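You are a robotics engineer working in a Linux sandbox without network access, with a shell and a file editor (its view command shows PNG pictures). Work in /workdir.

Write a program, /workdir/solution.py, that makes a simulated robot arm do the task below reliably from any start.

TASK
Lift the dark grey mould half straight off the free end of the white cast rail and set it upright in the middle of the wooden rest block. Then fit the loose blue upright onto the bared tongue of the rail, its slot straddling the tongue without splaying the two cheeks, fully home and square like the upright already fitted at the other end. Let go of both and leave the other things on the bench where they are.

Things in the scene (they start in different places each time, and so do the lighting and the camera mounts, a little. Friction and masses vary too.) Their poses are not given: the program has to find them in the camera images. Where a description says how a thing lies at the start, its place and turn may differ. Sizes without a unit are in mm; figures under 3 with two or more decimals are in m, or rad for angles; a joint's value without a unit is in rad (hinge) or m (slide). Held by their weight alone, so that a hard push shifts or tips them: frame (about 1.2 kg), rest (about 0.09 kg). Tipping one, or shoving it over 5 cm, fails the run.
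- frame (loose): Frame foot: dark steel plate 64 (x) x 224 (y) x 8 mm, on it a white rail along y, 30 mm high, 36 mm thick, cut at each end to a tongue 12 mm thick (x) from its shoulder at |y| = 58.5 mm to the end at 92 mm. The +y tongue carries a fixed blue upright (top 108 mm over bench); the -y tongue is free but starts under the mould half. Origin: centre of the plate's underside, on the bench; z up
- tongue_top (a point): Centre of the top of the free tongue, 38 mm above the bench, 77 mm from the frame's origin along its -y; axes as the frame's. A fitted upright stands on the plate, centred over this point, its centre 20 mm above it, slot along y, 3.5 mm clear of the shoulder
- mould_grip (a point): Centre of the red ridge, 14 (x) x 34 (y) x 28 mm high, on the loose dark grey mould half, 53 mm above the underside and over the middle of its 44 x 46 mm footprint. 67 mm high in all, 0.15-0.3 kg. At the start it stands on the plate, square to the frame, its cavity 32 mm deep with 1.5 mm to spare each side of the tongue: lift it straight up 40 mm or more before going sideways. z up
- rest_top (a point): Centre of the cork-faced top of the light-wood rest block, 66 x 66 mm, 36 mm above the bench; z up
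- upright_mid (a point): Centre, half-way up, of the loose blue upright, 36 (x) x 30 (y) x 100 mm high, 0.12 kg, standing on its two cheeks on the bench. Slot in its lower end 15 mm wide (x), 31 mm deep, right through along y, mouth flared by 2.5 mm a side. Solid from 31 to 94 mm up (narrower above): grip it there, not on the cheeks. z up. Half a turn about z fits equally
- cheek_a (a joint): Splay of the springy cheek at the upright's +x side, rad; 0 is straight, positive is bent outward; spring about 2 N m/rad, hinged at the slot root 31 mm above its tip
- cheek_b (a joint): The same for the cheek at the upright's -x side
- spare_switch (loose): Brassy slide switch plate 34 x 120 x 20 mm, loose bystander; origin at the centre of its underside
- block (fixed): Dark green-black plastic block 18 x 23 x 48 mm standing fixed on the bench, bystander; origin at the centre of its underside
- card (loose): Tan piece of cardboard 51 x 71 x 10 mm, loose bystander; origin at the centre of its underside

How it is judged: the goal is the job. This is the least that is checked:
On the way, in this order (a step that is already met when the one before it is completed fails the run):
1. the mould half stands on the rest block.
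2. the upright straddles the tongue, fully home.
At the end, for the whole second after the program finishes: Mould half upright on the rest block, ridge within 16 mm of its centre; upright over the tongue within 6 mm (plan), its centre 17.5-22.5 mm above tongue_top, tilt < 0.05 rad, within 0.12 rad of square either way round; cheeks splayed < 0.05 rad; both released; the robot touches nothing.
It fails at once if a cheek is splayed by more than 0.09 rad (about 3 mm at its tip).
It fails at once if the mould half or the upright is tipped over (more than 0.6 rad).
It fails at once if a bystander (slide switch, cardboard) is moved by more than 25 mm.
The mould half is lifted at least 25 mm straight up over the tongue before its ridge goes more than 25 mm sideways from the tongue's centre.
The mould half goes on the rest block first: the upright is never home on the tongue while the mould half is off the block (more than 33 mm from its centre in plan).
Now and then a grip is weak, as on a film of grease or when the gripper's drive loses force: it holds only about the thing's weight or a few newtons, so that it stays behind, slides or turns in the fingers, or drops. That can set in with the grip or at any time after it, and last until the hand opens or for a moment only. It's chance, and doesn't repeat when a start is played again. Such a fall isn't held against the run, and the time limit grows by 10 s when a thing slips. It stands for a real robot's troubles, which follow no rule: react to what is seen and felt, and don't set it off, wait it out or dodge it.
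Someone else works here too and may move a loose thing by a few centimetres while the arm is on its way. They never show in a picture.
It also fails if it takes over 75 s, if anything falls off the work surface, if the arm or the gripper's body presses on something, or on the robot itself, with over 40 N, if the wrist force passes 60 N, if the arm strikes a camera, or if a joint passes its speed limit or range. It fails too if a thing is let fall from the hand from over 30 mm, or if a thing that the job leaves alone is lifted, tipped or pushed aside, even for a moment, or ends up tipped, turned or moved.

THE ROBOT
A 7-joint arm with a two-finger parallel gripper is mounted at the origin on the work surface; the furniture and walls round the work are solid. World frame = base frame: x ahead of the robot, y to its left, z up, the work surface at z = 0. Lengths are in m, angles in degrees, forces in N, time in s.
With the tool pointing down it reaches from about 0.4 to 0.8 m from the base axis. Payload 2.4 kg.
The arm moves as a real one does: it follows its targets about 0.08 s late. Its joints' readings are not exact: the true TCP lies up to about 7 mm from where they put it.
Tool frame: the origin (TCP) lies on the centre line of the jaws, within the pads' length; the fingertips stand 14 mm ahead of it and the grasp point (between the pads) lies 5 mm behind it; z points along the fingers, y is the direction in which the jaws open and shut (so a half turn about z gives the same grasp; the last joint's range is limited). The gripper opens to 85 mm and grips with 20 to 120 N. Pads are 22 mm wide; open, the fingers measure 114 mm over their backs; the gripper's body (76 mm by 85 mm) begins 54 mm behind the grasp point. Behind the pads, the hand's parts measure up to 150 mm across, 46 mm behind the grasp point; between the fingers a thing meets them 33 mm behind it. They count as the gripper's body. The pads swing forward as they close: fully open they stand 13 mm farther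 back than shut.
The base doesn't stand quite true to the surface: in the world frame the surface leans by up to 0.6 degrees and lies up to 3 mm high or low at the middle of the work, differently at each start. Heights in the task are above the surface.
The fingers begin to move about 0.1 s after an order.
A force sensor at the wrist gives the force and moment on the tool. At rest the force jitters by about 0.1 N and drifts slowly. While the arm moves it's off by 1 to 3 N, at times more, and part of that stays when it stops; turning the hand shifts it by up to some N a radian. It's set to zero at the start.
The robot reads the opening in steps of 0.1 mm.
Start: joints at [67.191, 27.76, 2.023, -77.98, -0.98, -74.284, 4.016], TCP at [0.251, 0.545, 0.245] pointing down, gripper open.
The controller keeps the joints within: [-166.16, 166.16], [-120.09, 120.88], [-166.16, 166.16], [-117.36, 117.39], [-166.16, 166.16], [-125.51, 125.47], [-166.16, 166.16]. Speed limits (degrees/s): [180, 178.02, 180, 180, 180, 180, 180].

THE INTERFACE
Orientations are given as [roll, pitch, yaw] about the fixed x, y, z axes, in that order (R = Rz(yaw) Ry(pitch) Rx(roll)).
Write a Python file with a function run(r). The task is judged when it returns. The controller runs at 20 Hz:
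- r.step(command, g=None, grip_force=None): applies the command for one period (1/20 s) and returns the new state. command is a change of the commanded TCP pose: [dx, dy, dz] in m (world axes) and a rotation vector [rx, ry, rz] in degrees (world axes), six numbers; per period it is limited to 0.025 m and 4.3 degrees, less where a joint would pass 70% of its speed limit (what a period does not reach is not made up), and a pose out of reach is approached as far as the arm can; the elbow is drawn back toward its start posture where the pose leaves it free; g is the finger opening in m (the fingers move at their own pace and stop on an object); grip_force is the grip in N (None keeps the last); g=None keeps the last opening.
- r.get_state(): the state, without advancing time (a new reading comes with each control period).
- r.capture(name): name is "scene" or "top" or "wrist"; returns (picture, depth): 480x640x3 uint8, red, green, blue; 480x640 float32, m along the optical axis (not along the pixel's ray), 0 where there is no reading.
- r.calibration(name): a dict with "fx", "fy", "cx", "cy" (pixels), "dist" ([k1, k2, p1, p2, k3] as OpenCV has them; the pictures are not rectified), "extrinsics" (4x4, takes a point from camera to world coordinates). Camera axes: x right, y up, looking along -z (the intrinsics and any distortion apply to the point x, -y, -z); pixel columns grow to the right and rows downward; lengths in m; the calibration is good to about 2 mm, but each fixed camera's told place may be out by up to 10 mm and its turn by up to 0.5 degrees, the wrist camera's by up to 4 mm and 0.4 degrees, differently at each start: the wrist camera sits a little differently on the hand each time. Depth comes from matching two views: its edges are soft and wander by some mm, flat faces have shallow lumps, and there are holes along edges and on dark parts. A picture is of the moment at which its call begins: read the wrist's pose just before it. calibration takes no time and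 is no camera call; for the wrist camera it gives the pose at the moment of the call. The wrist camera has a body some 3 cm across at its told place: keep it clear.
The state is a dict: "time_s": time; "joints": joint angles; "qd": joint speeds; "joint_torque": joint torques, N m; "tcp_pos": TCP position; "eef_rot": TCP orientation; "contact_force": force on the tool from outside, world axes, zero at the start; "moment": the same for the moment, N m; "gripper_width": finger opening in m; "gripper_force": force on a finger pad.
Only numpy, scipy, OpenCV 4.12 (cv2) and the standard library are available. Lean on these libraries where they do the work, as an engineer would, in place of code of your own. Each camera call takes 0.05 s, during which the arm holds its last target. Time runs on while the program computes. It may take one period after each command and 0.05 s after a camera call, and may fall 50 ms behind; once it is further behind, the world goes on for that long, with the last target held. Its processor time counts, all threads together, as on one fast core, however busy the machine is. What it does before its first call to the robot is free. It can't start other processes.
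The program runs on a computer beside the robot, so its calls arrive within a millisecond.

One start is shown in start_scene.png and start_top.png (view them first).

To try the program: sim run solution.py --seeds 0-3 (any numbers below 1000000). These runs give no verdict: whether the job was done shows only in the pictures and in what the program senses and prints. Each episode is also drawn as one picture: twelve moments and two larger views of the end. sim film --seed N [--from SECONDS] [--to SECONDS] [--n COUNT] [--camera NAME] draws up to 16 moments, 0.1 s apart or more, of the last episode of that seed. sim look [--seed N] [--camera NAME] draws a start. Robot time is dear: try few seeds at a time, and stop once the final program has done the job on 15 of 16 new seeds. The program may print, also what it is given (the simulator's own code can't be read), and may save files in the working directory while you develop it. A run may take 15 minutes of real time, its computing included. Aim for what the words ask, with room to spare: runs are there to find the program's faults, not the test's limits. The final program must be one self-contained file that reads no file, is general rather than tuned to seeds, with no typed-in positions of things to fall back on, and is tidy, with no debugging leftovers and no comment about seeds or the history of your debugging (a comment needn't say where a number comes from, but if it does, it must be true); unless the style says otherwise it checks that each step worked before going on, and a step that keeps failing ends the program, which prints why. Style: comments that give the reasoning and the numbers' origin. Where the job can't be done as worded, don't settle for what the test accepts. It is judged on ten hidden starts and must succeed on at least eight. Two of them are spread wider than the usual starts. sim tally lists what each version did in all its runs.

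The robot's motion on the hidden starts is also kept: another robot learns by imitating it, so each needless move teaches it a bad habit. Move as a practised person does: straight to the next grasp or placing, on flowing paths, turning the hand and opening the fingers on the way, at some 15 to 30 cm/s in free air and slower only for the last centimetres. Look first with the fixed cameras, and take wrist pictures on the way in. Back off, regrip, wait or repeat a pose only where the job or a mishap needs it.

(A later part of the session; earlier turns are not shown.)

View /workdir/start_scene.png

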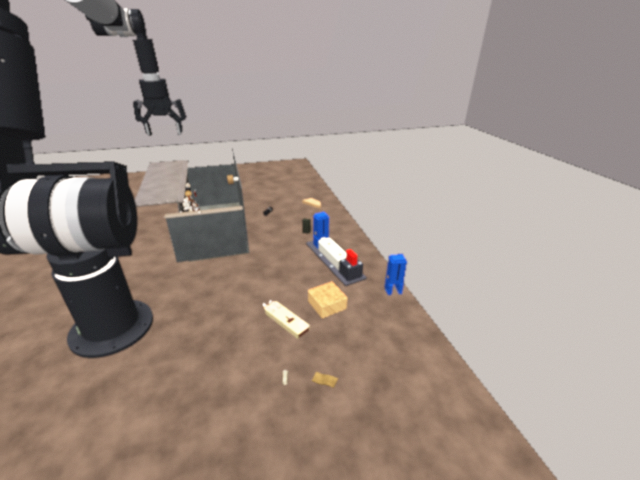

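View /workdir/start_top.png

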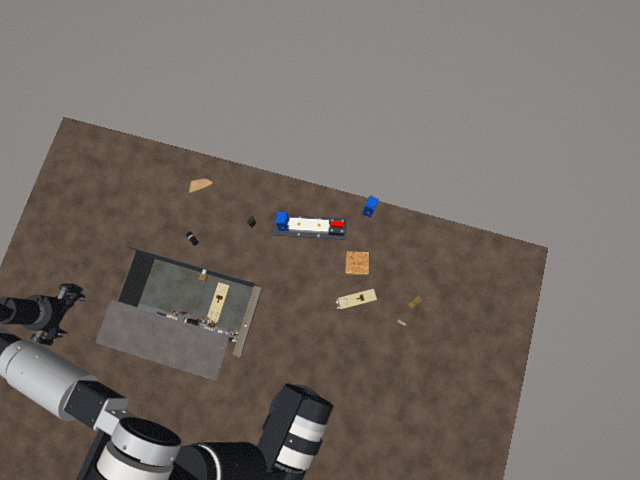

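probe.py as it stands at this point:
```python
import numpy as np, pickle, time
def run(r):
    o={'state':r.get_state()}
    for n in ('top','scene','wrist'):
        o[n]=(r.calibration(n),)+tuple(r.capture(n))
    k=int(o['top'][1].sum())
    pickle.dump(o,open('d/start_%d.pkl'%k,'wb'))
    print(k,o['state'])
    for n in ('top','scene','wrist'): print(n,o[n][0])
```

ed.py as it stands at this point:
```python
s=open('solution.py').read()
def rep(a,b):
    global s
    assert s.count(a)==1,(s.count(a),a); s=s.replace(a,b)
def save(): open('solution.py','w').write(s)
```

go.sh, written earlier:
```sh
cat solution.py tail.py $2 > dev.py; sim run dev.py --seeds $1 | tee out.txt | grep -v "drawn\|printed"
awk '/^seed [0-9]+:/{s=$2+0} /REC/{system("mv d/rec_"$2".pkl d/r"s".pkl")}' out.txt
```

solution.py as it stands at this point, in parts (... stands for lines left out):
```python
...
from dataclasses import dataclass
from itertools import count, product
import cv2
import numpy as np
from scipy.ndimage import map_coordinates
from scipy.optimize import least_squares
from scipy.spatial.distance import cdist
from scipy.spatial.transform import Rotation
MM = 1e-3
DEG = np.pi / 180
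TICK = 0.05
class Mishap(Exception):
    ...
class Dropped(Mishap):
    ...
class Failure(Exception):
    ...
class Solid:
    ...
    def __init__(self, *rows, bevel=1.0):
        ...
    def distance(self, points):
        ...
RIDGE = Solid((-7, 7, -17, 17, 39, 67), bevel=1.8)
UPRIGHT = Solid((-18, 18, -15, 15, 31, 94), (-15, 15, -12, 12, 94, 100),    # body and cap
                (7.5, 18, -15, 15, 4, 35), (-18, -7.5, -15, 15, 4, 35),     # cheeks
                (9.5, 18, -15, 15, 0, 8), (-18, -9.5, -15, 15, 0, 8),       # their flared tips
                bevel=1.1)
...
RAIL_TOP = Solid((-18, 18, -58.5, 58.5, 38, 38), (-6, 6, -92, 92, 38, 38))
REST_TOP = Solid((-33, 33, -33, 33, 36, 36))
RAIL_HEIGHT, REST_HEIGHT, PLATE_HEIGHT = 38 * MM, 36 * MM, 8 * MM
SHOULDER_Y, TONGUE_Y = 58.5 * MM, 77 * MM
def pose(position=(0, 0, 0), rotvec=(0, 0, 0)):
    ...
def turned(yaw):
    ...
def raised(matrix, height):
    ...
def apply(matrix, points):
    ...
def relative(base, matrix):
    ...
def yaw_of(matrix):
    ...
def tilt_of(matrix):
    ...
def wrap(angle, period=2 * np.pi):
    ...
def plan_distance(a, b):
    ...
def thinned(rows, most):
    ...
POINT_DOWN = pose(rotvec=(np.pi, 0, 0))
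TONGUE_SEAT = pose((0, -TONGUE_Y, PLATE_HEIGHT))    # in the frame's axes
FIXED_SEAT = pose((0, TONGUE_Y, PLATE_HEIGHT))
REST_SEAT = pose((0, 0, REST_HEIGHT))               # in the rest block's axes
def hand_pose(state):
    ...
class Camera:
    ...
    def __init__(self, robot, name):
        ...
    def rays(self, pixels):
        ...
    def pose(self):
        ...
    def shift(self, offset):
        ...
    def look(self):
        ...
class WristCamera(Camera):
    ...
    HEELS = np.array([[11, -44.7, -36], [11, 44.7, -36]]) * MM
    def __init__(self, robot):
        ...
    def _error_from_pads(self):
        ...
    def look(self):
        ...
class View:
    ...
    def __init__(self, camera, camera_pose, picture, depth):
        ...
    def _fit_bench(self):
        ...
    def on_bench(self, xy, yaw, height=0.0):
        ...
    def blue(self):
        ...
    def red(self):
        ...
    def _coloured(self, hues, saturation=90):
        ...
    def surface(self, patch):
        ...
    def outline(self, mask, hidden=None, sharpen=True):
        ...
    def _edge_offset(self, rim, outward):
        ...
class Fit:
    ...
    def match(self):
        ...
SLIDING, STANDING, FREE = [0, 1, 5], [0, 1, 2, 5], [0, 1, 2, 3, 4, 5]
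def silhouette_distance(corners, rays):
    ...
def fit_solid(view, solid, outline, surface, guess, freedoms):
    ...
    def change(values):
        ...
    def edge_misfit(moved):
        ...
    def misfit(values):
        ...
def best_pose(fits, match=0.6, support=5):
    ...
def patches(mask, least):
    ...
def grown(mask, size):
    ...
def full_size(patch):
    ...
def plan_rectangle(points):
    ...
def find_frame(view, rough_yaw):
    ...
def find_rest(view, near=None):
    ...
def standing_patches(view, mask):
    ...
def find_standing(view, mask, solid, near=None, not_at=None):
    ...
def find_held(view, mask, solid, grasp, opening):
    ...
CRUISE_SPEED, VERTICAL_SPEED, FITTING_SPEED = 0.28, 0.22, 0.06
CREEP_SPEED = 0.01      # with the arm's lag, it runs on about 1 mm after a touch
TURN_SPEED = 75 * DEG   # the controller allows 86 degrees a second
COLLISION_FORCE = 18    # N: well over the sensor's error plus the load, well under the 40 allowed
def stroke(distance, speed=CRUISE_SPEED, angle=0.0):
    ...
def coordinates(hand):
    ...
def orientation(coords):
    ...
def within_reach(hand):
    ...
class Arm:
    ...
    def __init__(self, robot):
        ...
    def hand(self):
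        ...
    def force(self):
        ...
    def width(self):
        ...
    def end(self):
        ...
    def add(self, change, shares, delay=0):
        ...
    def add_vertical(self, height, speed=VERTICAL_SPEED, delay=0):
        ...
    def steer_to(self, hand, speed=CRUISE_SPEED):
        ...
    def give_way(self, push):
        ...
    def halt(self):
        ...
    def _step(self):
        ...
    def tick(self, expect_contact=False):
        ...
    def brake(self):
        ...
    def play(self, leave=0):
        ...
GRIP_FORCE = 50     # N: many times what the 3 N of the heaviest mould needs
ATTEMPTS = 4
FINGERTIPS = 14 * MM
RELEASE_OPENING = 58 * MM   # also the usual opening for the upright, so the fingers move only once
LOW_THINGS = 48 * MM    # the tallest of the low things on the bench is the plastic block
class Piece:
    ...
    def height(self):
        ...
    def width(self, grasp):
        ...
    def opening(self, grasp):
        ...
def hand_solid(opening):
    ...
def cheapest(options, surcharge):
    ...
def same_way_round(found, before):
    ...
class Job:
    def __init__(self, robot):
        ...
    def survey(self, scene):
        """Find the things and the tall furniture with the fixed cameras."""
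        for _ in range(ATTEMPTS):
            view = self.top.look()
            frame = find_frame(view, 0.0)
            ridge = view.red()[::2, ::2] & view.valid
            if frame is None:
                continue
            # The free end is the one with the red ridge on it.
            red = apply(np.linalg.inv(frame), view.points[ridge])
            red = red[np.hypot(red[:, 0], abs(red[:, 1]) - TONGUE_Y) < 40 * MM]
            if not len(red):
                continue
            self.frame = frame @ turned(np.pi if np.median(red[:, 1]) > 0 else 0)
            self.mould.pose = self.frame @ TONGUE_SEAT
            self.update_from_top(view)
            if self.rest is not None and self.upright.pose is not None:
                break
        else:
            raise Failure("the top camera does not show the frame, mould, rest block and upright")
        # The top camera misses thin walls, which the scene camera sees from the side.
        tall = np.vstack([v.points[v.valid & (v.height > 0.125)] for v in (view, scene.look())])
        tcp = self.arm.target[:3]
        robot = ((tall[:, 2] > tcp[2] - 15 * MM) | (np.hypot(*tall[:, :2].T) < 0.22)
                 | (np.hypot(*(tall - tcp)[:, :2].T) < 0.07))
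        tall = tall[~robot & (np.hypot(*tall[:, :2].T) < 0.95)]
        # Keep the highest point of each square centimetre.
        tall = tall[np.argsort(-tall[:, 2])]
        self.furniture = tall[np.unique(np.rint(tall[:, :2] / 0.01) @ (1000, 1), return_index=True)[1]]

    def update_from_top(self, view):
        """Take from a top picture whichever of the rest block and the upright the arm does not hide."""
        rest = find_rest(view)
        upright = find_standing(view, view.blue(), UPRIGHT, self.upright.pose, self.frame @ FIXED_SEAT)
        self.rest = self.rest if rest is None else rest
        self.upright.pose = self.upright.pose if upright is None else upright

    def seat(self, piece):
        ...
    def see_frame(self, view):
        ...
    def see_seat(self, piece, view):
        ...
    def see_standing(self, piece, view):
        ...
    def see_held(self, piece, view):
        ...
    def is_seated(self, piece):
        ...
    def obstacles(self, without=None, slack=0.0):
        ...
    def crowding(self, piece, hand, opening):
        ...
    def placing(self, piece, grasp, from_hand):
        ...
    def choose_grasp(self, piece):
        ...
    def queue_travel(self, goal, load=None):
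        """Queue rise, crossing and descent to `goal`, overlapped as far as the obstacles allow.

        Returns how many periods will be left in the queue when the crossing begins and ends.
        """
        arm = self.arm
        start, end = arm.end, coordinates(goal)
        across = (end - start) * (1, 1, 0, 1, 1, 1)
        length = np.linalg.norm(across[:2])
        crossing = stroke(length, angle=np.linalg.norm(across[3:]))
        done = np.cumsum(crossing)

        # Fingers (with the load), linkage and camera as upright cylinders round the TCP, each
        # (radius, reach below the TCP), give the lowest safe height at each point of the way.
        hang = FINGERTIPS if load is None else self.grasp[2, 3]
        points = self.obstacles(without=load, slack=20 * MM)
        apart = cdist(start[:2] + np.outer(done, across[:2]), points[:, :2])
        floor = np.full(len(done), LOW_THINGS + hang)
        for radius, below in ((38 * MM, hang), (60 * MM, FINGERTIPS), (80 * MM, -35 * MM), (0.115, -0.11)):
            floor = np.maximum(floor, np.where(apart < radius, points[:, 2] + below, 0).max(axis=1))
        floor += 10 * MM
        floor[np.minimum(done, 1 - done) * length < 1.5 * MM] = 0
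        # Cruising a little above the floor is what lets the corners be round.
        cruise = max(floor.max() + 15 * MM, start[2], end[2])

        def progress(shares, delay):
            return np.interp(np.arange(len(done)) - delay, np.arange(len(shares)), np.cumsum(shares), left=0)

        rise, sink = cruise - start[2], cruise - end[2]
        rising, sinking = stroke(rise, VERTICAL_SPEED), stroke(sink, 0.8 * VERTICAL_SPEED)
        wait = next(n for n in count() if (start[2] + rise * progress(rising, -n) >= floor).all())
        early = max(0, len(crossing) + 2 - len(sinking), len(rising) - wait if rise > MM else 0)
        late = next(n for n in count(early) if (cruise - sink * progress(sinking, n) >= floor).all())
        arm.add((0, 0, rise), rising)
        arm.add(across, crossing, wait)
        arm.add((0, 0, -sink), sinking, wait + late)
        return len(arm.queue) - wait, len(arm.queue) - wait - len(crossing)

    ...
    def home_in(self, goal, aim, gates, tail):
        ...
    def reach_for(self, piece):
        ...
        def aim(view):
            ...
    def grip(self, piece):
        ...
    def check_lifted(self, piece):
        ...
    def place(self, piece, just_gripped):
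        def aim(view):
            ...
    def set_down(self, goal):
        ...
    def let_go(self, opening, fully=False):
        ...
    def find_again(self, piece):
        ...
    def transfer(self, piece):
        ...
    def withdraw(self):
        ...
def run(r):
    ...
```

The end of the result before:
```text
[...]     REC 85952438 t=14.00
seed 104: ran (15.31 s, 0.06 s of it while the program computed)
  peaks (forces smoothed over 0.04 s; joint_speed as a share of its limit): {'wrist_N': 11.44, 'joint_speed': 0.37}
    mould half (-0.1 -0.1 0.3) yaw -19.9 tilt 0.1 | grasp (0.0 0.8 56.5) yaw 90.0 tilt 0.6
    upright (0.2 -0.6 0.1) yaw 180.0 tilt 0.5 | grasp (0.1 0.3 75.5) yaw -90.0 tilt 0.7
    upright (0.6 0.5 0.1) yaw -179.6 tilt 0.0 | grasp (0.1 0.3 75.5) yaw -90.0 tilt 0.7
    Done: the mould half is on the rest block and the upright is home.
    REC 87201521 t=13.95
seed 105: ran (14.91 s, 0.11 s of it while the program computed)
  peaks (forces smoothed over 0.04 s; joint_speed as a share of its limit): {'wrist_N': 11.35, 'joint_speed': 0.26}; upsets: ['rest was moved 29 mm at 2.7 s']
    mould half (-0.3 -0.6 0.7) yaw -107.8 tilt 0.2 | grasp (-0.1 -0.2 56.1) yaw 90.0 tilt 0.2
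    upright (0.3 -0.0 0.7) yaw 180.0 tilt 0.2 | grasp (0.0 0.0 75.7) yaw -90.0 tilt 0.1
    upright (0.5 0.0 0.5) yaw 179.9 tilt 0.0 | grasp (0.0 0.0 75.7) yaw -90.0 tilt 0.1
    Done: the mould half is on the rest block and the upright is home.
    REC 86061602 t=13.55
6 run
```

```bash
cd /workdir; sim film --seed 100 --from 1.2 --to 2.0 --n 6 --camera scene; sim run probe.py --seeds 100 | head -1; mv d/start_*.pkl d/s100.pkl; ls -t pics | head -3;  cp pics/$(ls -t pics | head -1) b.png; cp $(ls -tr pics/film_*_100.png | head -1) c.png
cat > t5.py <<'E'
import pickle,sys
from solution import *
np.set_printoptions(precision=3,suppress=True,linewidth=150)
class F:
    def __init__(s,o): s.o=o
    def calibration(s,n): return s.o[n][0]
    def capture(s,n): return s.o[n][1:]
    def get_state(s): return s.o['state']
if __name__=='__main__':
  o=pickle.load(open('d/s100.pkl','rb'));j=Job(F(o))
  for T in(j.frame,j.mould.pose,j.rest,j.upright.pose):print(T[:3,3],yaw_of(T)/DEG)
  j.choose_grasp(j.mould);g=j.mould.pose@j.grasp;print(coordinates(g),j.crowding(j.mould,g,.036),j.crowding(j.mould,g,.085));j.queue_travel(raised(g,.044));print((j.arm.target+np.cumsum(j.arm.queue,0))[::3])
  f=j.furniture;print(f[(f[:,0]>.34)&(f[:,2]>.15)][::6])
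E
python3 t5.py
```

View /workdir/c.png

```text
picture: /workdir/pics/part_0_100.png
seed 100: ran (1.45 s)
part_0_100.png
film_27_105.png
film_27_104.png
[ 0.474  0.103 -0.007] -21.804633039155224
[0.446 0.031 0.002] -21.804633039155224
[ 0.515 -0.317 -0.005] 90.25136968493462
[ 0.544 -0.13  -0.006] 175.94099477556958
[ 0.446  0.031  0.059 -0.005  0.009  1.19 ] 0.0 0.0
[[ 0.251  0.545  0.245 -0.001  0.001  1.139]
 [ 0.255  0.536  0.245 -0.001  0.001  1.14 ]
 [ 0.266  0.506  0.245 -0.001  0.001  1.143]
 [ 0.28   0.468  0.245 -0.002  0.002  1.147]
 [ 0.295  0.429  0.245 -0.002  0.003  1.151]
 [ 0.31   0.391  0.245 -0.002  0.003  1.154]
 [ 0.324  0.352  0.245 -0.002  0.004  1.158]
 [ 0.339  0.314  0.245 -0.003  0.005  1.162]
 [ 0.354  0.275  0.245 -0.003  0.005  1.166]
 [ 0.368  0.237  0.244 -0.003  0.006  1.17 ]
 [ 0.383  0.198  0.236 -0.004  0.007  1.174]
 [ 0.398  0.16   0.212 -0.004  0.007  1.177]
 [ 0.412  0.121  0.187 -0.004  0.008  1.181]
 [ 0.427  0.083  0.161 -0.004  0.009  1.185]
 [ 0.44   0.048  0.136 -0.005  0.009  1.189]
 [ 0.446  0.033  0.112 -0.005  0.009  1.19 ]
 [ 0.446  0.031  0.103 -0.005  0.009  1.19 ]]
[[0.342 0.116 0.152]
 [0.378 0.275 0.171]
 [0.425 0.36  0.158]
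 [0.441 0.426 0.154]]
```

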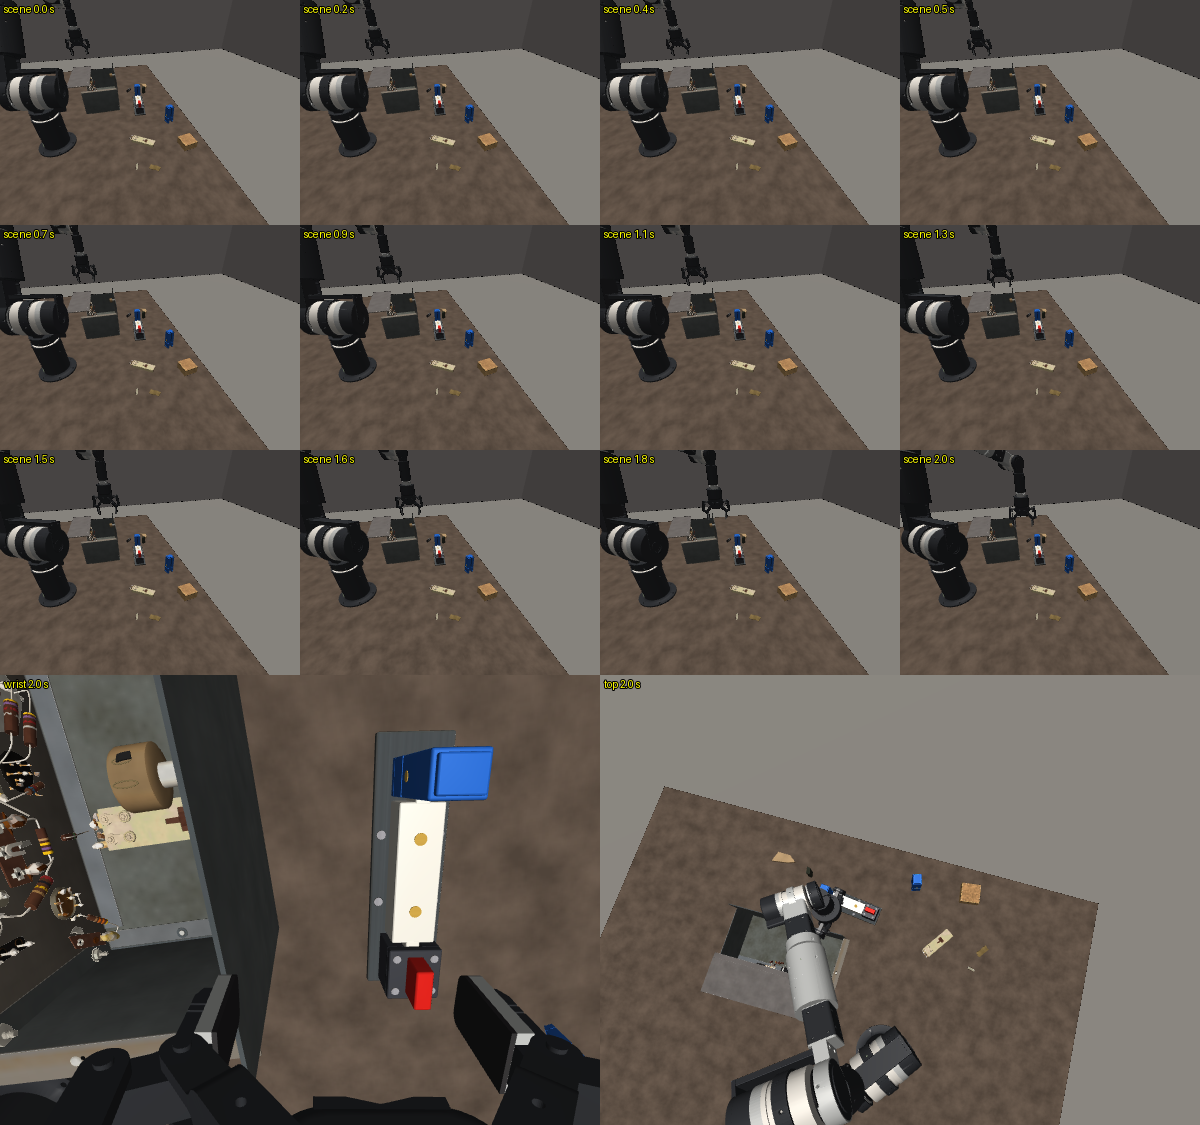

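```bash
cd /workdir; python3 - <<'E'
from ed import *
import ed
def between(a,b,new):
    i=ed.s.index(a);j=ed.s.index(b,i);ed.s=ed.s[:i]+new+ed.s[j:]
between("        # The top camera misses thin walls","    def update_from_top",'''        self.furniture = self.find_furniture(view, scene.look())

    def find_furniture(self, top, scene):
        """Points, one per square centimetre, over all that is tall and neither robot nor piece."""
        # In the scene camera's slanting view, the uprights smear out behind themselves: there,
        # only what is taller than they are counts.
        tall = np.vstack([view.points[view.valid & (view.height > least)]
                          for view, least in ((top, 0.08), (scene, 0.125))])
        # The robot is what lies round its base or its hand, or is as high as the hand.
        tcp, reach = self.arm.target[:3], np.hypot(*tall[:, :2].T)
        tall = tall[(tall[:, 2] < tcp[2] - 15 * MM) & (reach > 0.22) & (reach < 0.95)
                    & (np.hypot(*(tall - tcp)[:, :2].T) > 0.08)]
        known = [p[:2, 3] for p in (self.mould.pose, self.upright.pose, self.frame @ FIXED_SEAT)]
        tall = tall[cdist(tall[:, :2], known).min(axis=1) > 42 * MM]
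        if not len(tall):
            return tall
        # Thin walls seen edge-on read up to 0.1 m too low. So all furniture is given the height of
        # its tallest well-seen part, plus 20 mm by which such a wall may stand proud of it.
        cells = np.unique(np.rint(tall[:, :2] / 0.01), axis=0) * 0.01
        return np.c_[cells, np.full(len(cells), np.percentile(tall[:, 2], 95) + 20 * MM)]

''')
rep('''        floor = np.full(len(done), LOW''','''        apart[:, :len(self.furniture)] -= 15 * MM   # the fixed cameras' error
        floor = np.full(len(done), LOW''')
rep("points = self.obstacles(without=load, slack=20 * MM)","points = self.obstacles(without=load, slack=20 * MM)    # loose things may have been moved")
save()
E
cat > t6.py <<'E'
from t5 import *
import glob,t1
W,_=pickle.load(open('d/w5.pkl','rb'));wall=[]
for w in (W[0],W[5],W[6]):
    v=Camera(t1.Fake(*w[1:]),'w').look();p=v.points[v.valid&(v.height>.125)&(v.height<.215)];wall.append(p[np.hypot(*(p-w[0]['tcp_pos'])[:,:2].T)>.05])
wall=np.vstack(wall)[::5];print(np.percentile(wall[:,2],99))
import solution;solution.best_pose=t1.bp
Os={'100':pickle.load(open('d/s100.pkl','rb'))}
for f in sorted(glob.glob('d/r*.pkl')):
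    P=pickle.load(open(f,'rb'))[1];Os[f]={p[0]:p[2:] for p in P[:3]};Os[f]['state']=P[0][1]
I=[]
for k,o in list(Os.items())[:15]:
    j=Job(F(o));j.choose_grasp(j.mould);g=j.mould.pose@j.grasp;j.queue_travel(raised(g,.044));path=j.arm.target+np.cumsum(j.arm.queue,0)
    room=min(hand_solid(.085).distance(apply(np.linalg.inv(pose(c[:3])@turned(c[5])@POINT_DOWN),wall)).min() for c in path)
    j.choose_grasp(j.upright);h=j.upright.pose@j.grasp
    print(k,j.furniture[0,2].round(3),'room %.0f'%(room*1e3),'zmax %.3f'%path[:,2].max(),'upright lean %.0f room %.0f'%(tilt_of(j.grasp@POINT_DOWN)/DEG,1e3*hand_solid(.058).distance(apply(np.linalg.inv(h),wall)).min()))
    im=np.full((360,480,3),255,'u1');px=lambda p:(int((.7-p[1])*400),int((.8-p[0])*400))
    for p in wall: cv2.circle(im,px(p),1,(0,0,255),-1)
    for p in j.obstacles(): cv2.circle(im,px(p),1,(0,0,0),-1)
    for p in path: cv2.circle(im,px(p),1,(255,0,0),-1)
    I.append(im)
while len(I)%4:I.append(im*0)
cv2.imwrite('a.png',np.vstack([np.hstack(I[i:i+4]) for i in range(0,len(I),4)]))
E
python3 t6.py
```

View /workdir/a.png

```text
0.20299404034120355
100 0.207 room 15 zmax 0.246 upright lean 0 room 20
d/r0.pkl 0.216 room -10 zmax 0.255 upright lean 0 room 35
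d/r1.pkl 0.206 room 39 zmax 0.245 upright lean 0 room 17
d/r101.pkl 0.198 room -7 zmax 0.244 upright lean 0 room -8
d/r102.pkl 0.205 room -15 zmax 0.245 upright lean 0 room 99
d/r103.pkl 0.196 room -10 zmax 0.245 upright lean 0 room 57
d/r104.pkl 0.194 room -10 zmax 0.245 upright lean 0 room -26
d/r105.pkl 0.217 room -2 zmax 0.256 upright lean 0 room 7
d/r2.pkl 0.215 room -11 zmax 0.254 upright lean 0 room -16
d/r3.pkl 0.199 room -10 zmax 0.244 upright lean 0 room -24
d/r4.pkl 0.207 room 13 zmax 0.246 upright lean 0 room 54
d/r5.pkl 0.206 room -15 zmax 0.245 upright lean 10 room 3
d/r6.pkl 0.214 room -11 zmax 0.253 upright lean 0 room -28
d/r7.pkl 0.206 room -12 zmax 0.245 upright lean 0 room 29
d/r8.pkl 0.212 room -11 zmax 0.251 upright lean 0 room -5
```

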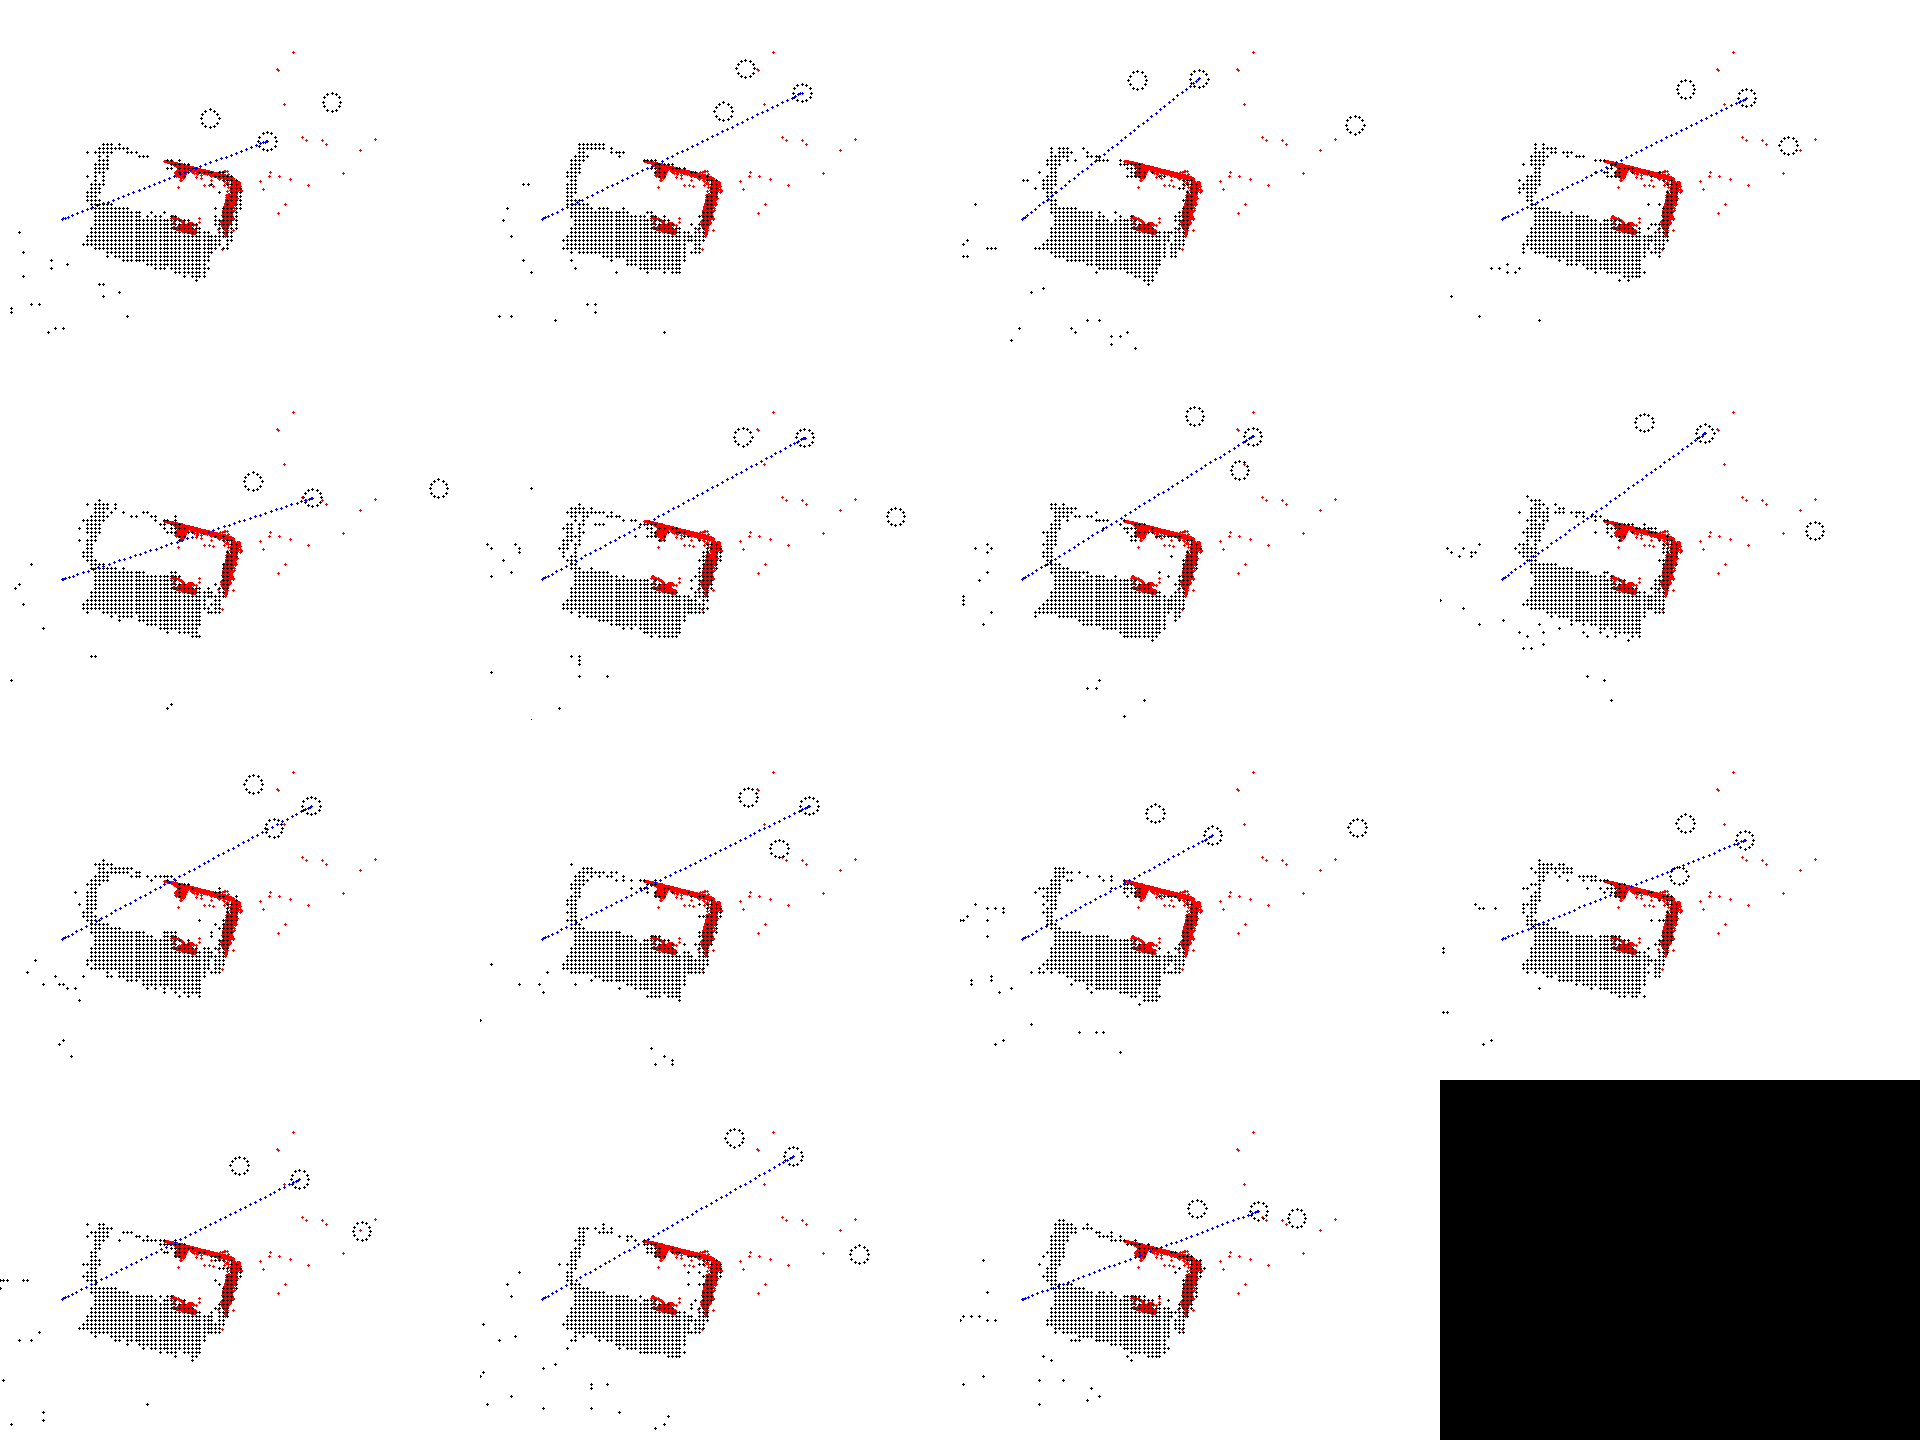

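```bash
cd /workdir; python3 - <<'E'
from ed import *
rep('''np.vstack([view.points[view.valid & (view.height > least)]
                          for view, least in''','''np.vstack([np.dstack([v.points[..., :2], v.height])[v.valid & (v.height > least)]
                          for v, least in''')
save()
E
sed -i 's/^import solution;/from scipy.spatial import cKDTree as K;wall=wall[K(wall).query(wall,12)[0][:,-1]<.008]\nimport solution;/' t6.py; python3 t6.py; bash go.sh 100
```

```bash
cd /workdir; sed -n '/^class Job/,$p' solution.py; awk 'length>105' solution.py
```

```text
0.20299404034120355
100 0.204 room 19 zmax 0.245 upright lean 0 room 220
d/r0.pkl 0.205 room 27 zmax 0.245 upright lean 0 room 127
d/r1.pkl 0.204 room 39 zmax 0.245 upright lean 0 room 323
d/r101.pkl 0.204 room 26 zmax 0.244 upright lean 0 room 191
d/r102.pkl 0.204 room 19 zmax 0.245 upright lean 0 room 432
d/r103.pkl 0.204 room 27 zmax 0.245 upright lean 0 room 372
d/r104.pkl 0.205 room 27 zmax 0.245 upright lean 0 room 138
d/r105.pkl 0.203 room 32 zmax 0.244 upright lean 0 room 246
d/r2.pkl 0.205 room 26 zmax 0.245 upright lean 0 room 132
d/r3.pkl 0.205 room 26 zmax 0.244 upright lean 0 room 131
d/r4.pkl 0.204 room 4 zmax 0.244 upright lean 0 room 380
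d/r5.pkl 0.203 room 24 zmax 0.244 upright lean 10 room 5
d/r6.pkl 0.203 room 26 zmax 0.245 upright lean 0 room 250
d/r7.pkl 0.204 room 26 zmax 0.244 upright lean 0 room 255
d/r8.pkl 0.203 room 22 zmax 0.245 upright lean 0 room 177
seed 100: ran (15.67 s, 0.07 s of it while the program computed)
  peaks (forces smoothed over 0.04 s; joint_speed as a share of its limit): {'wrist_N': 9.69, 'joint_speed': 0.33}
    mould half (0.5 -0.5 0.5) yaw 166.7 tilt 0.5 | grasp (0.1 0.5 56.6) yaw 90.0 tilt 0.0
    upright (0.2 -0.2 0.1) yaw -0.1 tilt 0.5 | grasp (0.0 0.3 75.1) yaw 90.0 tilt 0.5
    upright (0.3 0.6 0.1) yaw 0.9 tilt 0.0 | grasp (0.0 0.3 75.1) yaw 90.0 tilt 0.5
    Done: the mould half is on the rest block and the upright is home.
    REC 85474748 t=14.30
1 run
```

```text
class Job:
    def __init__(self, robot):
        self.top, self.wrist = Camera(robot, "top"), WristCamera(robot)
        self.arm = Arm(robot)
        # The fingertips stop 4 mm above the mould's body, with 24 mm of ridge between the pads.
        self.mould = Piece("mould half", RIDGE, View.red, 57 * MM, (1, 3), ((22 * MM, 10 * MM),))
        # The pads lie on the upright's solid part, and its top stays 14 mm short of the palm. Its
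        # last gate is 6 mm above the 30 mm tongue and as wide as the slot's play.
        self.upright = Piece("upright", UPRIGHT, View.blue, 76 * MM, (0, 1, 2, 3),
                             ((52 * MM, 6 * MM), (36 * MM, 1.5 * MM)))
        self.frame = self.rest = None
        self.top_aligned = False
        self.grasp = None   # the TCP's pose in the axes of the piece in hand, or about to be
        self.survey(Camera(robot, "scene"))

    # ---- looking

    def survey(self, scene):
        """Find the things and the tall furniture with the fixed cameras."""
        for _ in range(ATTEMPTS):
            view = self.top.look()
            frame = find_frame(view, 0.0)
            ridge = view.red()[::2, ::2] & view.valid
            if frame is None:
                continue
            # The free end is the one with the red ridge on it.
            red = apply(np.linalg.inv(frame), view.points[ridge])
            red = red[np.hypot(red[:, 0], abs(red[:, 1]) - TONGUE_Y) < 40 * MM]
            if not len(red):
                continue
            self.frame = frame @ turned(np.pi if np.median(red[:, 1]) > 0 else 0)
            self.mould.pose = self.frame @ TONGUE_SEAT
            self.update_from_top(view)
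            if self.rest is not None and self.upright.pose is not None:
                break
        else:
            raise Failure("the top camera does not show the frame, mould, rest block and upright")
        self.furniture = self.find_furniture(view, scene.look())

    def find_furniture(self, top, scene):
        """Points, one per square centimetre, over all that is tall and neither robot nor piece."""
        # In the scene camera's slanting view, the uprights smear out behind themselves: there,
        # only what is taller than they are counts.
        tall = np.vstack([np.dstack([v.points[..., :2], v.height])[v.valid & (v.height > least)]
                          for v, least in ((top, 0.08), (scene, 0.125))])
        # The robot is what lies round its base or its hand, or is as high as the hand.
        tcp, reach = self.arm.target[:3], np.hypot(*tall[:, :2].T)
        tall = tall[(tall[:, 2] < tcp[2] - 15 * MM) & (reach > 0.22) & (reach < 0.95)
                    & (np.hypot(*(tall - tcp)[:, :2].T) > 0.08)]
        known = [p[:2, 3] for p in (self.mould.pose, self.upright.pose, self.frame @ FIXED_SEAT)]
        tall = tall[cdist(tall[:, :2], known).min(axis=1) > 42 * MM]
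        if not len(tall):
            return tall
        # Thin walls seen edge-on read up to 0.1 m too low. So all furniture is given the height of
        # its tallest well-seen part, plus 20 mm by which such a wall may stand proud of it.
        cells = np.unique(np.rint(tall[:, :2] / 0.01), axis=0) * 0.01
        return np.c_[cells, np.full(len(cells), np.percentile(tall[:, 2], 95) + 20 * MM)]

    def update_from_top(self, view):
        """Take from a top picture whichever of the rest block and the upright the arm does not hide."""
        rest = find_rest(view)
        upright = find_standing(view, view.blue(), UPRIGHT, self.upright.pose, self.frame @ FIXED_SEAT)
        self.rest = self.rest if rest is None else rest
        self.upright.pose = self.upright.pose if upright is None else upright

    def seat(self, piece):
        return self.rest @ REST_SEAT if piece is self.mould else self.frame @ TONGUE_SEAT

    def see_frame(self, view):
        found = find_frame(view, yaw_of(self.frame))
        if found is None:
            return False
        if not self.top_aligned:
            # The first wrist sighting shows how far off the top camera is, which makes later
            # approaches straighter. Beyond its stated error (22 mm here), the frame was moved.
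            self.top_aligned = True
            if plan_distance(found, self.frame) < 22 * MM:
                self.top.shift(found[:3, 3] - self.frame[:3, 3])
                shift = pose(found[:3, 3] - self.frame[:3, 3])
                self.rest, self.upright.pose = shift @ self.rest, shift @ self.upright.pose
        self.frame = found
        return True

    def see_seat(self, piece, view):
        if piece is self.upright:
            return self.see_frame(view)
        found = find_rest(view, self.rest)
        self.rest = self.rest if found is None else found
        return found is not None

    def see_standing(self, piece, view):
        self.see_frame(view)    # so that the fixed upright is not taken for the loose one
        found = find_standing(view, piece.colour(view), piece.solid, piece.pose, self.frame @ FIXED_SEAT)
        if found is not None:
            piece.pose = same_way_round(found, piece.pose)
        return found is not None

    def see_held(self, piece, view):
        """Measure how the piece sits in the hand now: it may have slid or turned."""
        found = find_held(view, piece.colour(view), piece.solid, self.grasp, self.arm.width)
        if found is not None:
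            piece.pose, self.grasp = found, relative(found, view.hand)
        return found is not None

    def is_seated(self, piece):
        """Whether the piece was last seen in place, by limits at or inside those of the task."""
        off = relative(self.seat(piece), piece.pose)
        aside, above = np.linalg.norm(off[:2, 3]), abs(off[2, 3])
        if piece is self.mould:
            return aside < 8 * MM and above < 3.5 * MM and tilt_of(off) < 0.1
        return (aside < 3 * MM and above < 2.5 * MM and tilt_of(off) < 0.04
                and abs(wrap(yaw_of(off), np.pi)) < 0.06)

    # ---- planning

    def obstacles(self, without=None, slack=0.0):
        """Points on the furniture, and rings round the tops of the uprights and the mould."""
        angles = np.arange(12) * np.pi / 6
        ring = (22 * MM + slack) * np.c_[np.cos(angles), np.sin(angles), np.zeros(12)]
        tops = [raised(p.pose, p.height) for p in (self.mould, self.upright) if p is not without]
        tops.append(raised(self.frame @ FIXED_SEAT, self.upright.height))
        return np.vstack([self.furniture] + [top[:3, 3] + ring for top in tops])

    def crowding(self, piece, hand, opening):
        """The cost, in rad of turning, of a TCP pose that brings the hand close to an obstacle."""
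        points = self.obstacles(without=piece)
        points = points[np.linalg.norm(points[:, :2] - hand[:2, 3], axis=1) < 0.2]
        room = hand_solid(opening).distance(apply(np.linalg.inv(hand), points)).min(initial=1)
        # Less room than the fixed cameras' error (15 mm) soon outweighs any detour.
        return 0.4 * max(0, 15 - room / MM)

    def placing(self, piece, grasp, from_hand):
        """The TCP pose that seats the piece with the least turning, or None if none is in reach."""
        seat = self.seat(piece)
        if piece is self.mould:
            # Its diagonal (64 mm) is less than the block's side, so any yaw will do.
            as_held = yaw_of(from_hand @ np.linalg.inv(grasp)) - yaw_of(seat)
            turns = as_held + np.arange(-6, 7) * 15 * DEG
        else:
            turns = (0, np.pi)
        hands = [seat @ turned(turn) @ grasp for turn in turns]
        if piece is self.upright:
            # From beyond the frame's end, the camera would have the upright in front of the rail.
            hands = [hand for hand in hands if hand[:3, 0] @ seat[:3, 1] > -0.5]
        options = [(abs(yaw_of(hand @ np.linalg.inv(from_hand))), hand) for hand in hands]
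        return cheapest(options, lambda hand: (self.crowding(piece, hand, RELEASE_OPENING)
                                               if within_reach(hand) else np.inf))

    def choose_grasp(self, piece):
        """The grasp with the least turning that is in reach and keeps the hand clear."""
        options = []
        for quarter, lean in product(piece.quarters, np.array([0, -10, 10, -20, 20]) * DEG):
            # Leaning about the jaws' axis leaves the pads flat on the piece. Gripping across x
            # is preferred: the jaws then hold the slot centred, and the camera looks into it.
            grasp = (pose((0, 0, piece.grip_height)) @ turned(quarter * np.pi / 2)
                     @ POINT_DOWN @ pose(rotvec=(0, lean, 0)))
            hand = piece.pose @ grasp
            placing = self.placing(piece, grasp, hand) if within_reach(hand) else None
            if placing is not None:
                yaws = self.arm.end[5], coordinates(hand)[5], coordinates(placing)[5]
                effort = abs(np.diff(yaws)).sum() + 10 * abs(lean) + (0 if quarter % 2 else 2.0)
                options.append((effort, grasp))
        grasp = cheapest(options, lambda g: self.crowding(piece, piece.pose @ g, piece.opening(g)))
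        if grasp is None:
            raise Failure(f"the {piece.name} or its seat is out of reach")
        self.grasp = grasp

    def queue_travel(self, goal, load=None):
        """Queue rise, crossing and descent to `goal`, overlapped as far as the obstacles allow.

        Returns how many periods will be left in the queue when the crossing begins and ends.
        """
        arm = self.arm
        start, end = arm.end, coordinates(goal)
        across = (end - start) * (1, 1, 0, 1, 1, 1)
        length = np.linalg.norm(across[:2])
        crossing = stroke(length, angle=np.linalg.norm(across[3:]))
        done = np.cumsum(crossing)

        # Fingers (with the load), linkage and camera as upright cylinders round the TCP, each
        # (radius, reach below the TCP), give the lowest safe height at each point of the way.
        hang = FINGERTIPS if load is None else self.grasp[2, 3]
        points = self.obstacles(without=load, slack=20 * MM)    # loose things may have been moved
        apart = cdist(start[:2] + np.outer(done, across[:2]), points[:, :2])
        apart[:, :len(self.furniture)] -= 15 * MM   # the fixed cameras' error
        floor = np.full(len(done), LOW_THINGS + hang)
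        for radius, below in ((38 * MM, hang), (60 * MM, FINGERTIPS), (80 * MM, -35 * MM), (0.115, -0.11)):
            floor = np.maximum(floor, np.where(apart < radius, points[:, 2] + below, 0).max(axis=1))
        floor += 10 * MM
        floor[np.minimum(done, 1 - done) * length < 1.5 * MM] = 0
        # Cruising a little above the floor is what lets the corners be round.
        cruise = max(floor.max() + 15 * MM, start[2], end[2])

        def progress(shares, delay):
            return np.interp(np.arange(len(done)) - delay, np.arange(len(shares)), np.cumsum(shares), left=0)

        rise, sink = cruise - start[2], cruise - end[2]
        rising, sinking = stroke(rise, VERTICAL_SPEED), stroke(sink, 0.8 * VERTICAL_SPEED)
        wait = next(n for n in count() if (start[2] + rise * progress(rising, -n) >= floor).all())
        early = max(0, len(crossing) + 2 - len(sinking), len(rising) - wait if rise > MM else 0)
        late = next(n for n in count(early) if (cruise - sink * progress(sinking, n) >= floor).all())
        arm.add((0, 0, rise), rising)
        arm.add(across, crossing, wait)
        arm.add((0, 0, -sink), sinking, wait + late)
        return len(arm.queue) - wait, len(arm.queue) - wait - len(crossing)

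    # ---- moving

    def home_in(self, goal, aim, gates, tail):
        """Finish the queued travel, letting `aim` correct the goal from wrist pictures on the way in.

        A gate is passed in motion if its picture confirms the goal. If it does not (someone has
        moved the thing), the hand shifts over at that height and looks again.
        """
        arm = self.arm
        arm.play(leave=tail + 8)    # some 5 cm out, the goal comes into view
        seen = aim(self.wrist.look())
        if seen is not None:
            goal = seen
            arm.steer_to(raised(goal, gates[0][0]))
        above, leave = gates[0][0], min(tail + 3, 6)
        for height, tolerance in gates:
            if height < above:
                arm.add_vertical(height - above, FITTING_SPEED)
                above, leave = height, 3
            for _ in range(ATTEMPTS):
                arm.play(leave)
                seen, leave = aim(self.wrist.look()), 1
                if seen is not None:
                    shift, goal = plan_distance(seen, goal), seen
                    turn = np.linalg.norm((coordinates(goal) - arm.end)[3:])
                    arm.steer_to(raised(goal, height))
                    # Turned by 5 degrees, the 30 mm long slot would use up its play at the ends.
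                    if shift < tolerance and turn < 5 * DEG:
                        break
            else:
                raise Mishap("the wrist pictures do not confirm the goal")
        return goal

    def reach_for(self, piece):
        """Bring the open hand to just above the piece."""
        chosen_for = piece.pose

        def aim(view):
            nonlocal chosen_for
            seen = self.see_standing(piece, view)
            change = relative(chosen_for, piece.pose)
            if np.linalg.norm(change[:2, 3]) > 15 * MM or abs(yaw_of(change)) > 20 * DEG:
                self.choose_grasp(piece)    # it was moved: reach and room may be different now
                chosen_for = piece.pose
            self.arm.opening = piece.opening(self.grasp)
            return piece.pose @ self.grasp if seen else None

        # The last look is taken with the fingertips still 20 mm above the piece.
        hover = piece.height - piece.grip_height + FINGERTIPS + 20 * MM
        goal = piece.pose @ self.grasp
        _, tail = self.queue_travel(raised(goal, hover))
        self.home_in(goal, aim, ((hover, 6 * MM),), tail)

    def grip(self, piece):
        """Go down round the piece and close on it."""
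        arm = self.arm
        arm.steer_to(piece.pose @ self.grasp, 0.6 * VERTICAL_SPEED)
        arm.opening, free = piece.opening(self.grasp), arm.force
        while len(arm.queue) > 1:   # the fingers start 0.1 s after their order
            arm.tick(expect_contact=True)
            if np.linalg.norm(arm.force - free) > 8:
                arm.halt()
                arm.add_vertical(20 * MM)
                arm.play()
                raise Mishap("a finger landed on something")
        open_width, arm.opening, arm.trimming = arm.width, 0.0, False
        arm.tick()
        unloaded = arm.force
        if piece is self.mould:
            self.update_from_top(self.top.look())   # costs no time while the fingers close
        for _ in range(25):
            before = arm.width
            arm.tick()
            if before - arm.width < 0.3 * MM and arm.width < open_width - 3 * MM:
                break
        arm.trimming = True
        if abs(arm.width - piece.width(self.grasp)) > 3 * MM:
            raise Mishap(f"the fingers closed to {arm.width / MM:.1f} mm, which is not its width")
        arm.held_width = arm.width
        if plan_distance(piece.pose, self.frame @ TONGUE_SEAT) < 10 * MM:
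            # Slide it up the tongue gently: a brisk start swerves by 2 mm and drags the frame.
            arm.add_vertical(RAIL_HEIGHT - PLATE_HEIGHT, FITTING_SPEED)
            while len(arm.queue) > 5:   # the journey's faster rise takes over from here
                arm.tick()
                arm.give_way(arm.force - unloaded)

    def check_lifted(self, piece):
        """Before going sideways, see that the piece came along. If it slides, put it back."""
        stood, taken = piece.pose, self.grasp
        if not self.see_held(piece, self.wrist.look()):
            return  # an empty hand shows in the finger opening
        slip = taken @ np.linalg.inv(self.grasp)
        # A sound grip measures within about 1.5 mm and 1 degree of the planned one.
        if self.grasp[2, 3] - taken[2, 3] > 4 * MM or tilt_of(slip) > 5 * DEG:
            self.arm.brake()
            if piece.pose[2, 3] - stood[2, 3] > 3 * MM:
                self.arm.play()
                self.see_held(piece, self.wrist.look())
                self.set_down(stood @ self.grasp)
            self.let_go(piece.opening(self.grasp))
            piece.pose = stood
            raise Mishap("it slid in the fingers as it was lifted")

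    def place(self, piece, just_gripped):
        def aim(view):
            if self.see_held(piece, view) and self.see_seat(piece, view):
                return self.placing(piece, self.grasp, goal)
            return None

        goal = self.placing(piece, self.grasp, self.arm.hand)
        if goal is None:
            raise Failure(f"the seat of the {piece.name} is out of reach")
        crossing, tail = self.queue_travel(raised(goal, piece.gates[0][0]), load=piece)
        if just_gripped:
            self.arm.play(leave=crossing)
            self.check_lifted(piece)
        goal = self.home_in(goal, aim, piece.gates, tail)
        self.set_down(goal)
        view = self.wrist.look()
        self.see_seat(piece, view)
        if not self.see_held(piece, view):
            raise Mishap("it cannot be seen in the hand")
        if not self.is_seated(piece):
            raise Mishap("it stopped short of its seat or beside it")
        self.let_go(RELEASE_OPENING)

    def set_down(self, goal):
        """Lower the load until something carries it, giving way to any sideways push."""
        arm = self.arm
        # The pictures give the seat's height to about 1.5 mm: creep from 3 mm above it to 3 below.
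        arm.steer_to(raised(goal, 3 * MM), FITTING_SPEED)
        steps = round(6 * MM / (CREEP_SPEED * TICK))
        arm.add((0, 0, -6 * MM), np.full(steps, 1 / steps), len(arm.queue) - 2)
        readings = [arm.force]
        while len(arm.queue):
            arm.tick(expect_contact=True)
            push = arm.force - np.median(readings, axis=0)
            if len(readings) < 5:
                readings.append(arm.force)      # still in free air: this is the load's weight
            # The sensor is off by up to 3 N in motion, at times more: near the seat little more
            # than that counts as contact, higher up it takes twice as much.
            near_seat = arm.hand[2, 3] - goal[2, 3] < 3 * MM
            if push[2] > (3.5 if near_seat else 7) or np.linalg.norm(push) > COLLISION_FORCE:
                arm.halt()
                break
            arm.give_way(push)
        arm.trimming = False

    def let_go(self, opening, fully=False):
        """Open the fingers. Unless `fully`, go on as soon as the pads are 3 mm clear on each side."""
        arm = self.arm
        clear = min(opening - MM, np.inf if fully else arm.width + 6 * MM)
        arm.opening, arm.held_width = opening, None
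        for _ in range(20):
            arm.tick()
            if arm.width > clear:
                arm.trimming = True
                return
        raise Failure("the fingers do not open")

    def find_again(self, piece):
        """After a mishap with the hand empty: look from here and, failing that, from higher up."""
        arm = self.arm
        self.let_go(RELEASE_OPENING, fully=True)
        arm.play()
        if self.see_standing(piece, self.wrist.look()):
            return
        # The fingers hide what lies behind the TCP, so stand 50 mm back, 0.2 m above the bench.
        lookout = pose((*piece.pose[:2, 3], 0.2)) @ turned(arm.end[5]) @ pose((-50 * MM, 0, 0))
        self.queue_travel(lookout @ POINT_DOWN)
        arm.play()
        if not self.see_standing(piece, self.wrist.look()):
            raise Failure(f"the {piece.name} has fallen over or is nowhere near where it was")

    def transfer(self, piece):
        """Carry a piece to its seat, carrying on from wherever a mishap leaves it."""
        arm = self.arm
        for attempt in range(ATTEMPTS):
            try:
                empty = arm.held_width is None
                if not empty:
                    # Back out to where the seat can be seen, and aim again.
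                    clear = (self.seat(piece) @ self.grasp)[2, 3] + piece.gates[0][0]
                    arm.add_vertical(max(0, clear - arm.end[2]), FITTING_SPEED)
                    arm.play()
                    arm.trimming = True
                else:
                    if attempt:
                        self.find_again(piece)
                        if self.is_seated(piece):
                            return
                    self.choose_grasp(piece)
                    off = coordinates(piece.pose @ self.grasp) - arm.end
                    # If it only stayed behind, the open hand is still right above it.
                    if np.linalg.norm(off[:2]) > 8 * MM or np.linalg.norm(off[3:]) > 10 * DEG:
                        self.reach_for(piece)
                    self.grip(piece)
                self.place(piece, just_gripped=empty)
                return
            except Mishap as mishap:
                print(f"{piece.name}, at {arm.state['time_s']:.1f} s: {mishap}")
                if isinstance(mishap, Dropped):
                    piece.pose = pose((*arm.hand[:2, 3], 0)) @ turned(yaw_of(piece.pose))
        raise Failure(f"the {piece.name} was not seated in {ATTEMPTS} attempts")

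    def withdraw(self):
        """Lift the fingertips 30 mm clear of the fitted upright and see that it stayed put."""
        clear = self.upright.pose[2, 3] + self.upright.height + FINGERTIPS + 30 * MM
        self.arm.add_vertical(max(0, clear - self.arm.end[2]))
        self.arm.play()
        if not (self.see_standing(self.upright, self.wrist.look()) and self.is_seated(self.upright)):
            raise Failure("the last picture does not confirm that the upright stayed home")


def run(r):
    cv2.setNumThreads(1)    # processor time counts for all threads together
    try:
        job = Job(r)
        job.transfer(job.mould)
        job.transfer(job.upright)
        job.withdraw()
        print("Done: the mould half is on the rest block and the upright is home.")
    except (Failure, Mishap) as reason:
        print(f"Stopped: {reason}.")
    """Of (cost, choice) pairs, the choice that costs least with its surcharge; None if none is finite."""
        for radius, below in ((38 * MM, hang), (60 * MM, FINGERTIPS), (80 * MM, -35 * MM), (0.115, -0.11)):
            return np.interp(np.arange(len(done)) - delay, np.arange(len(shares)), np.cumsum(shares), left=0)
```

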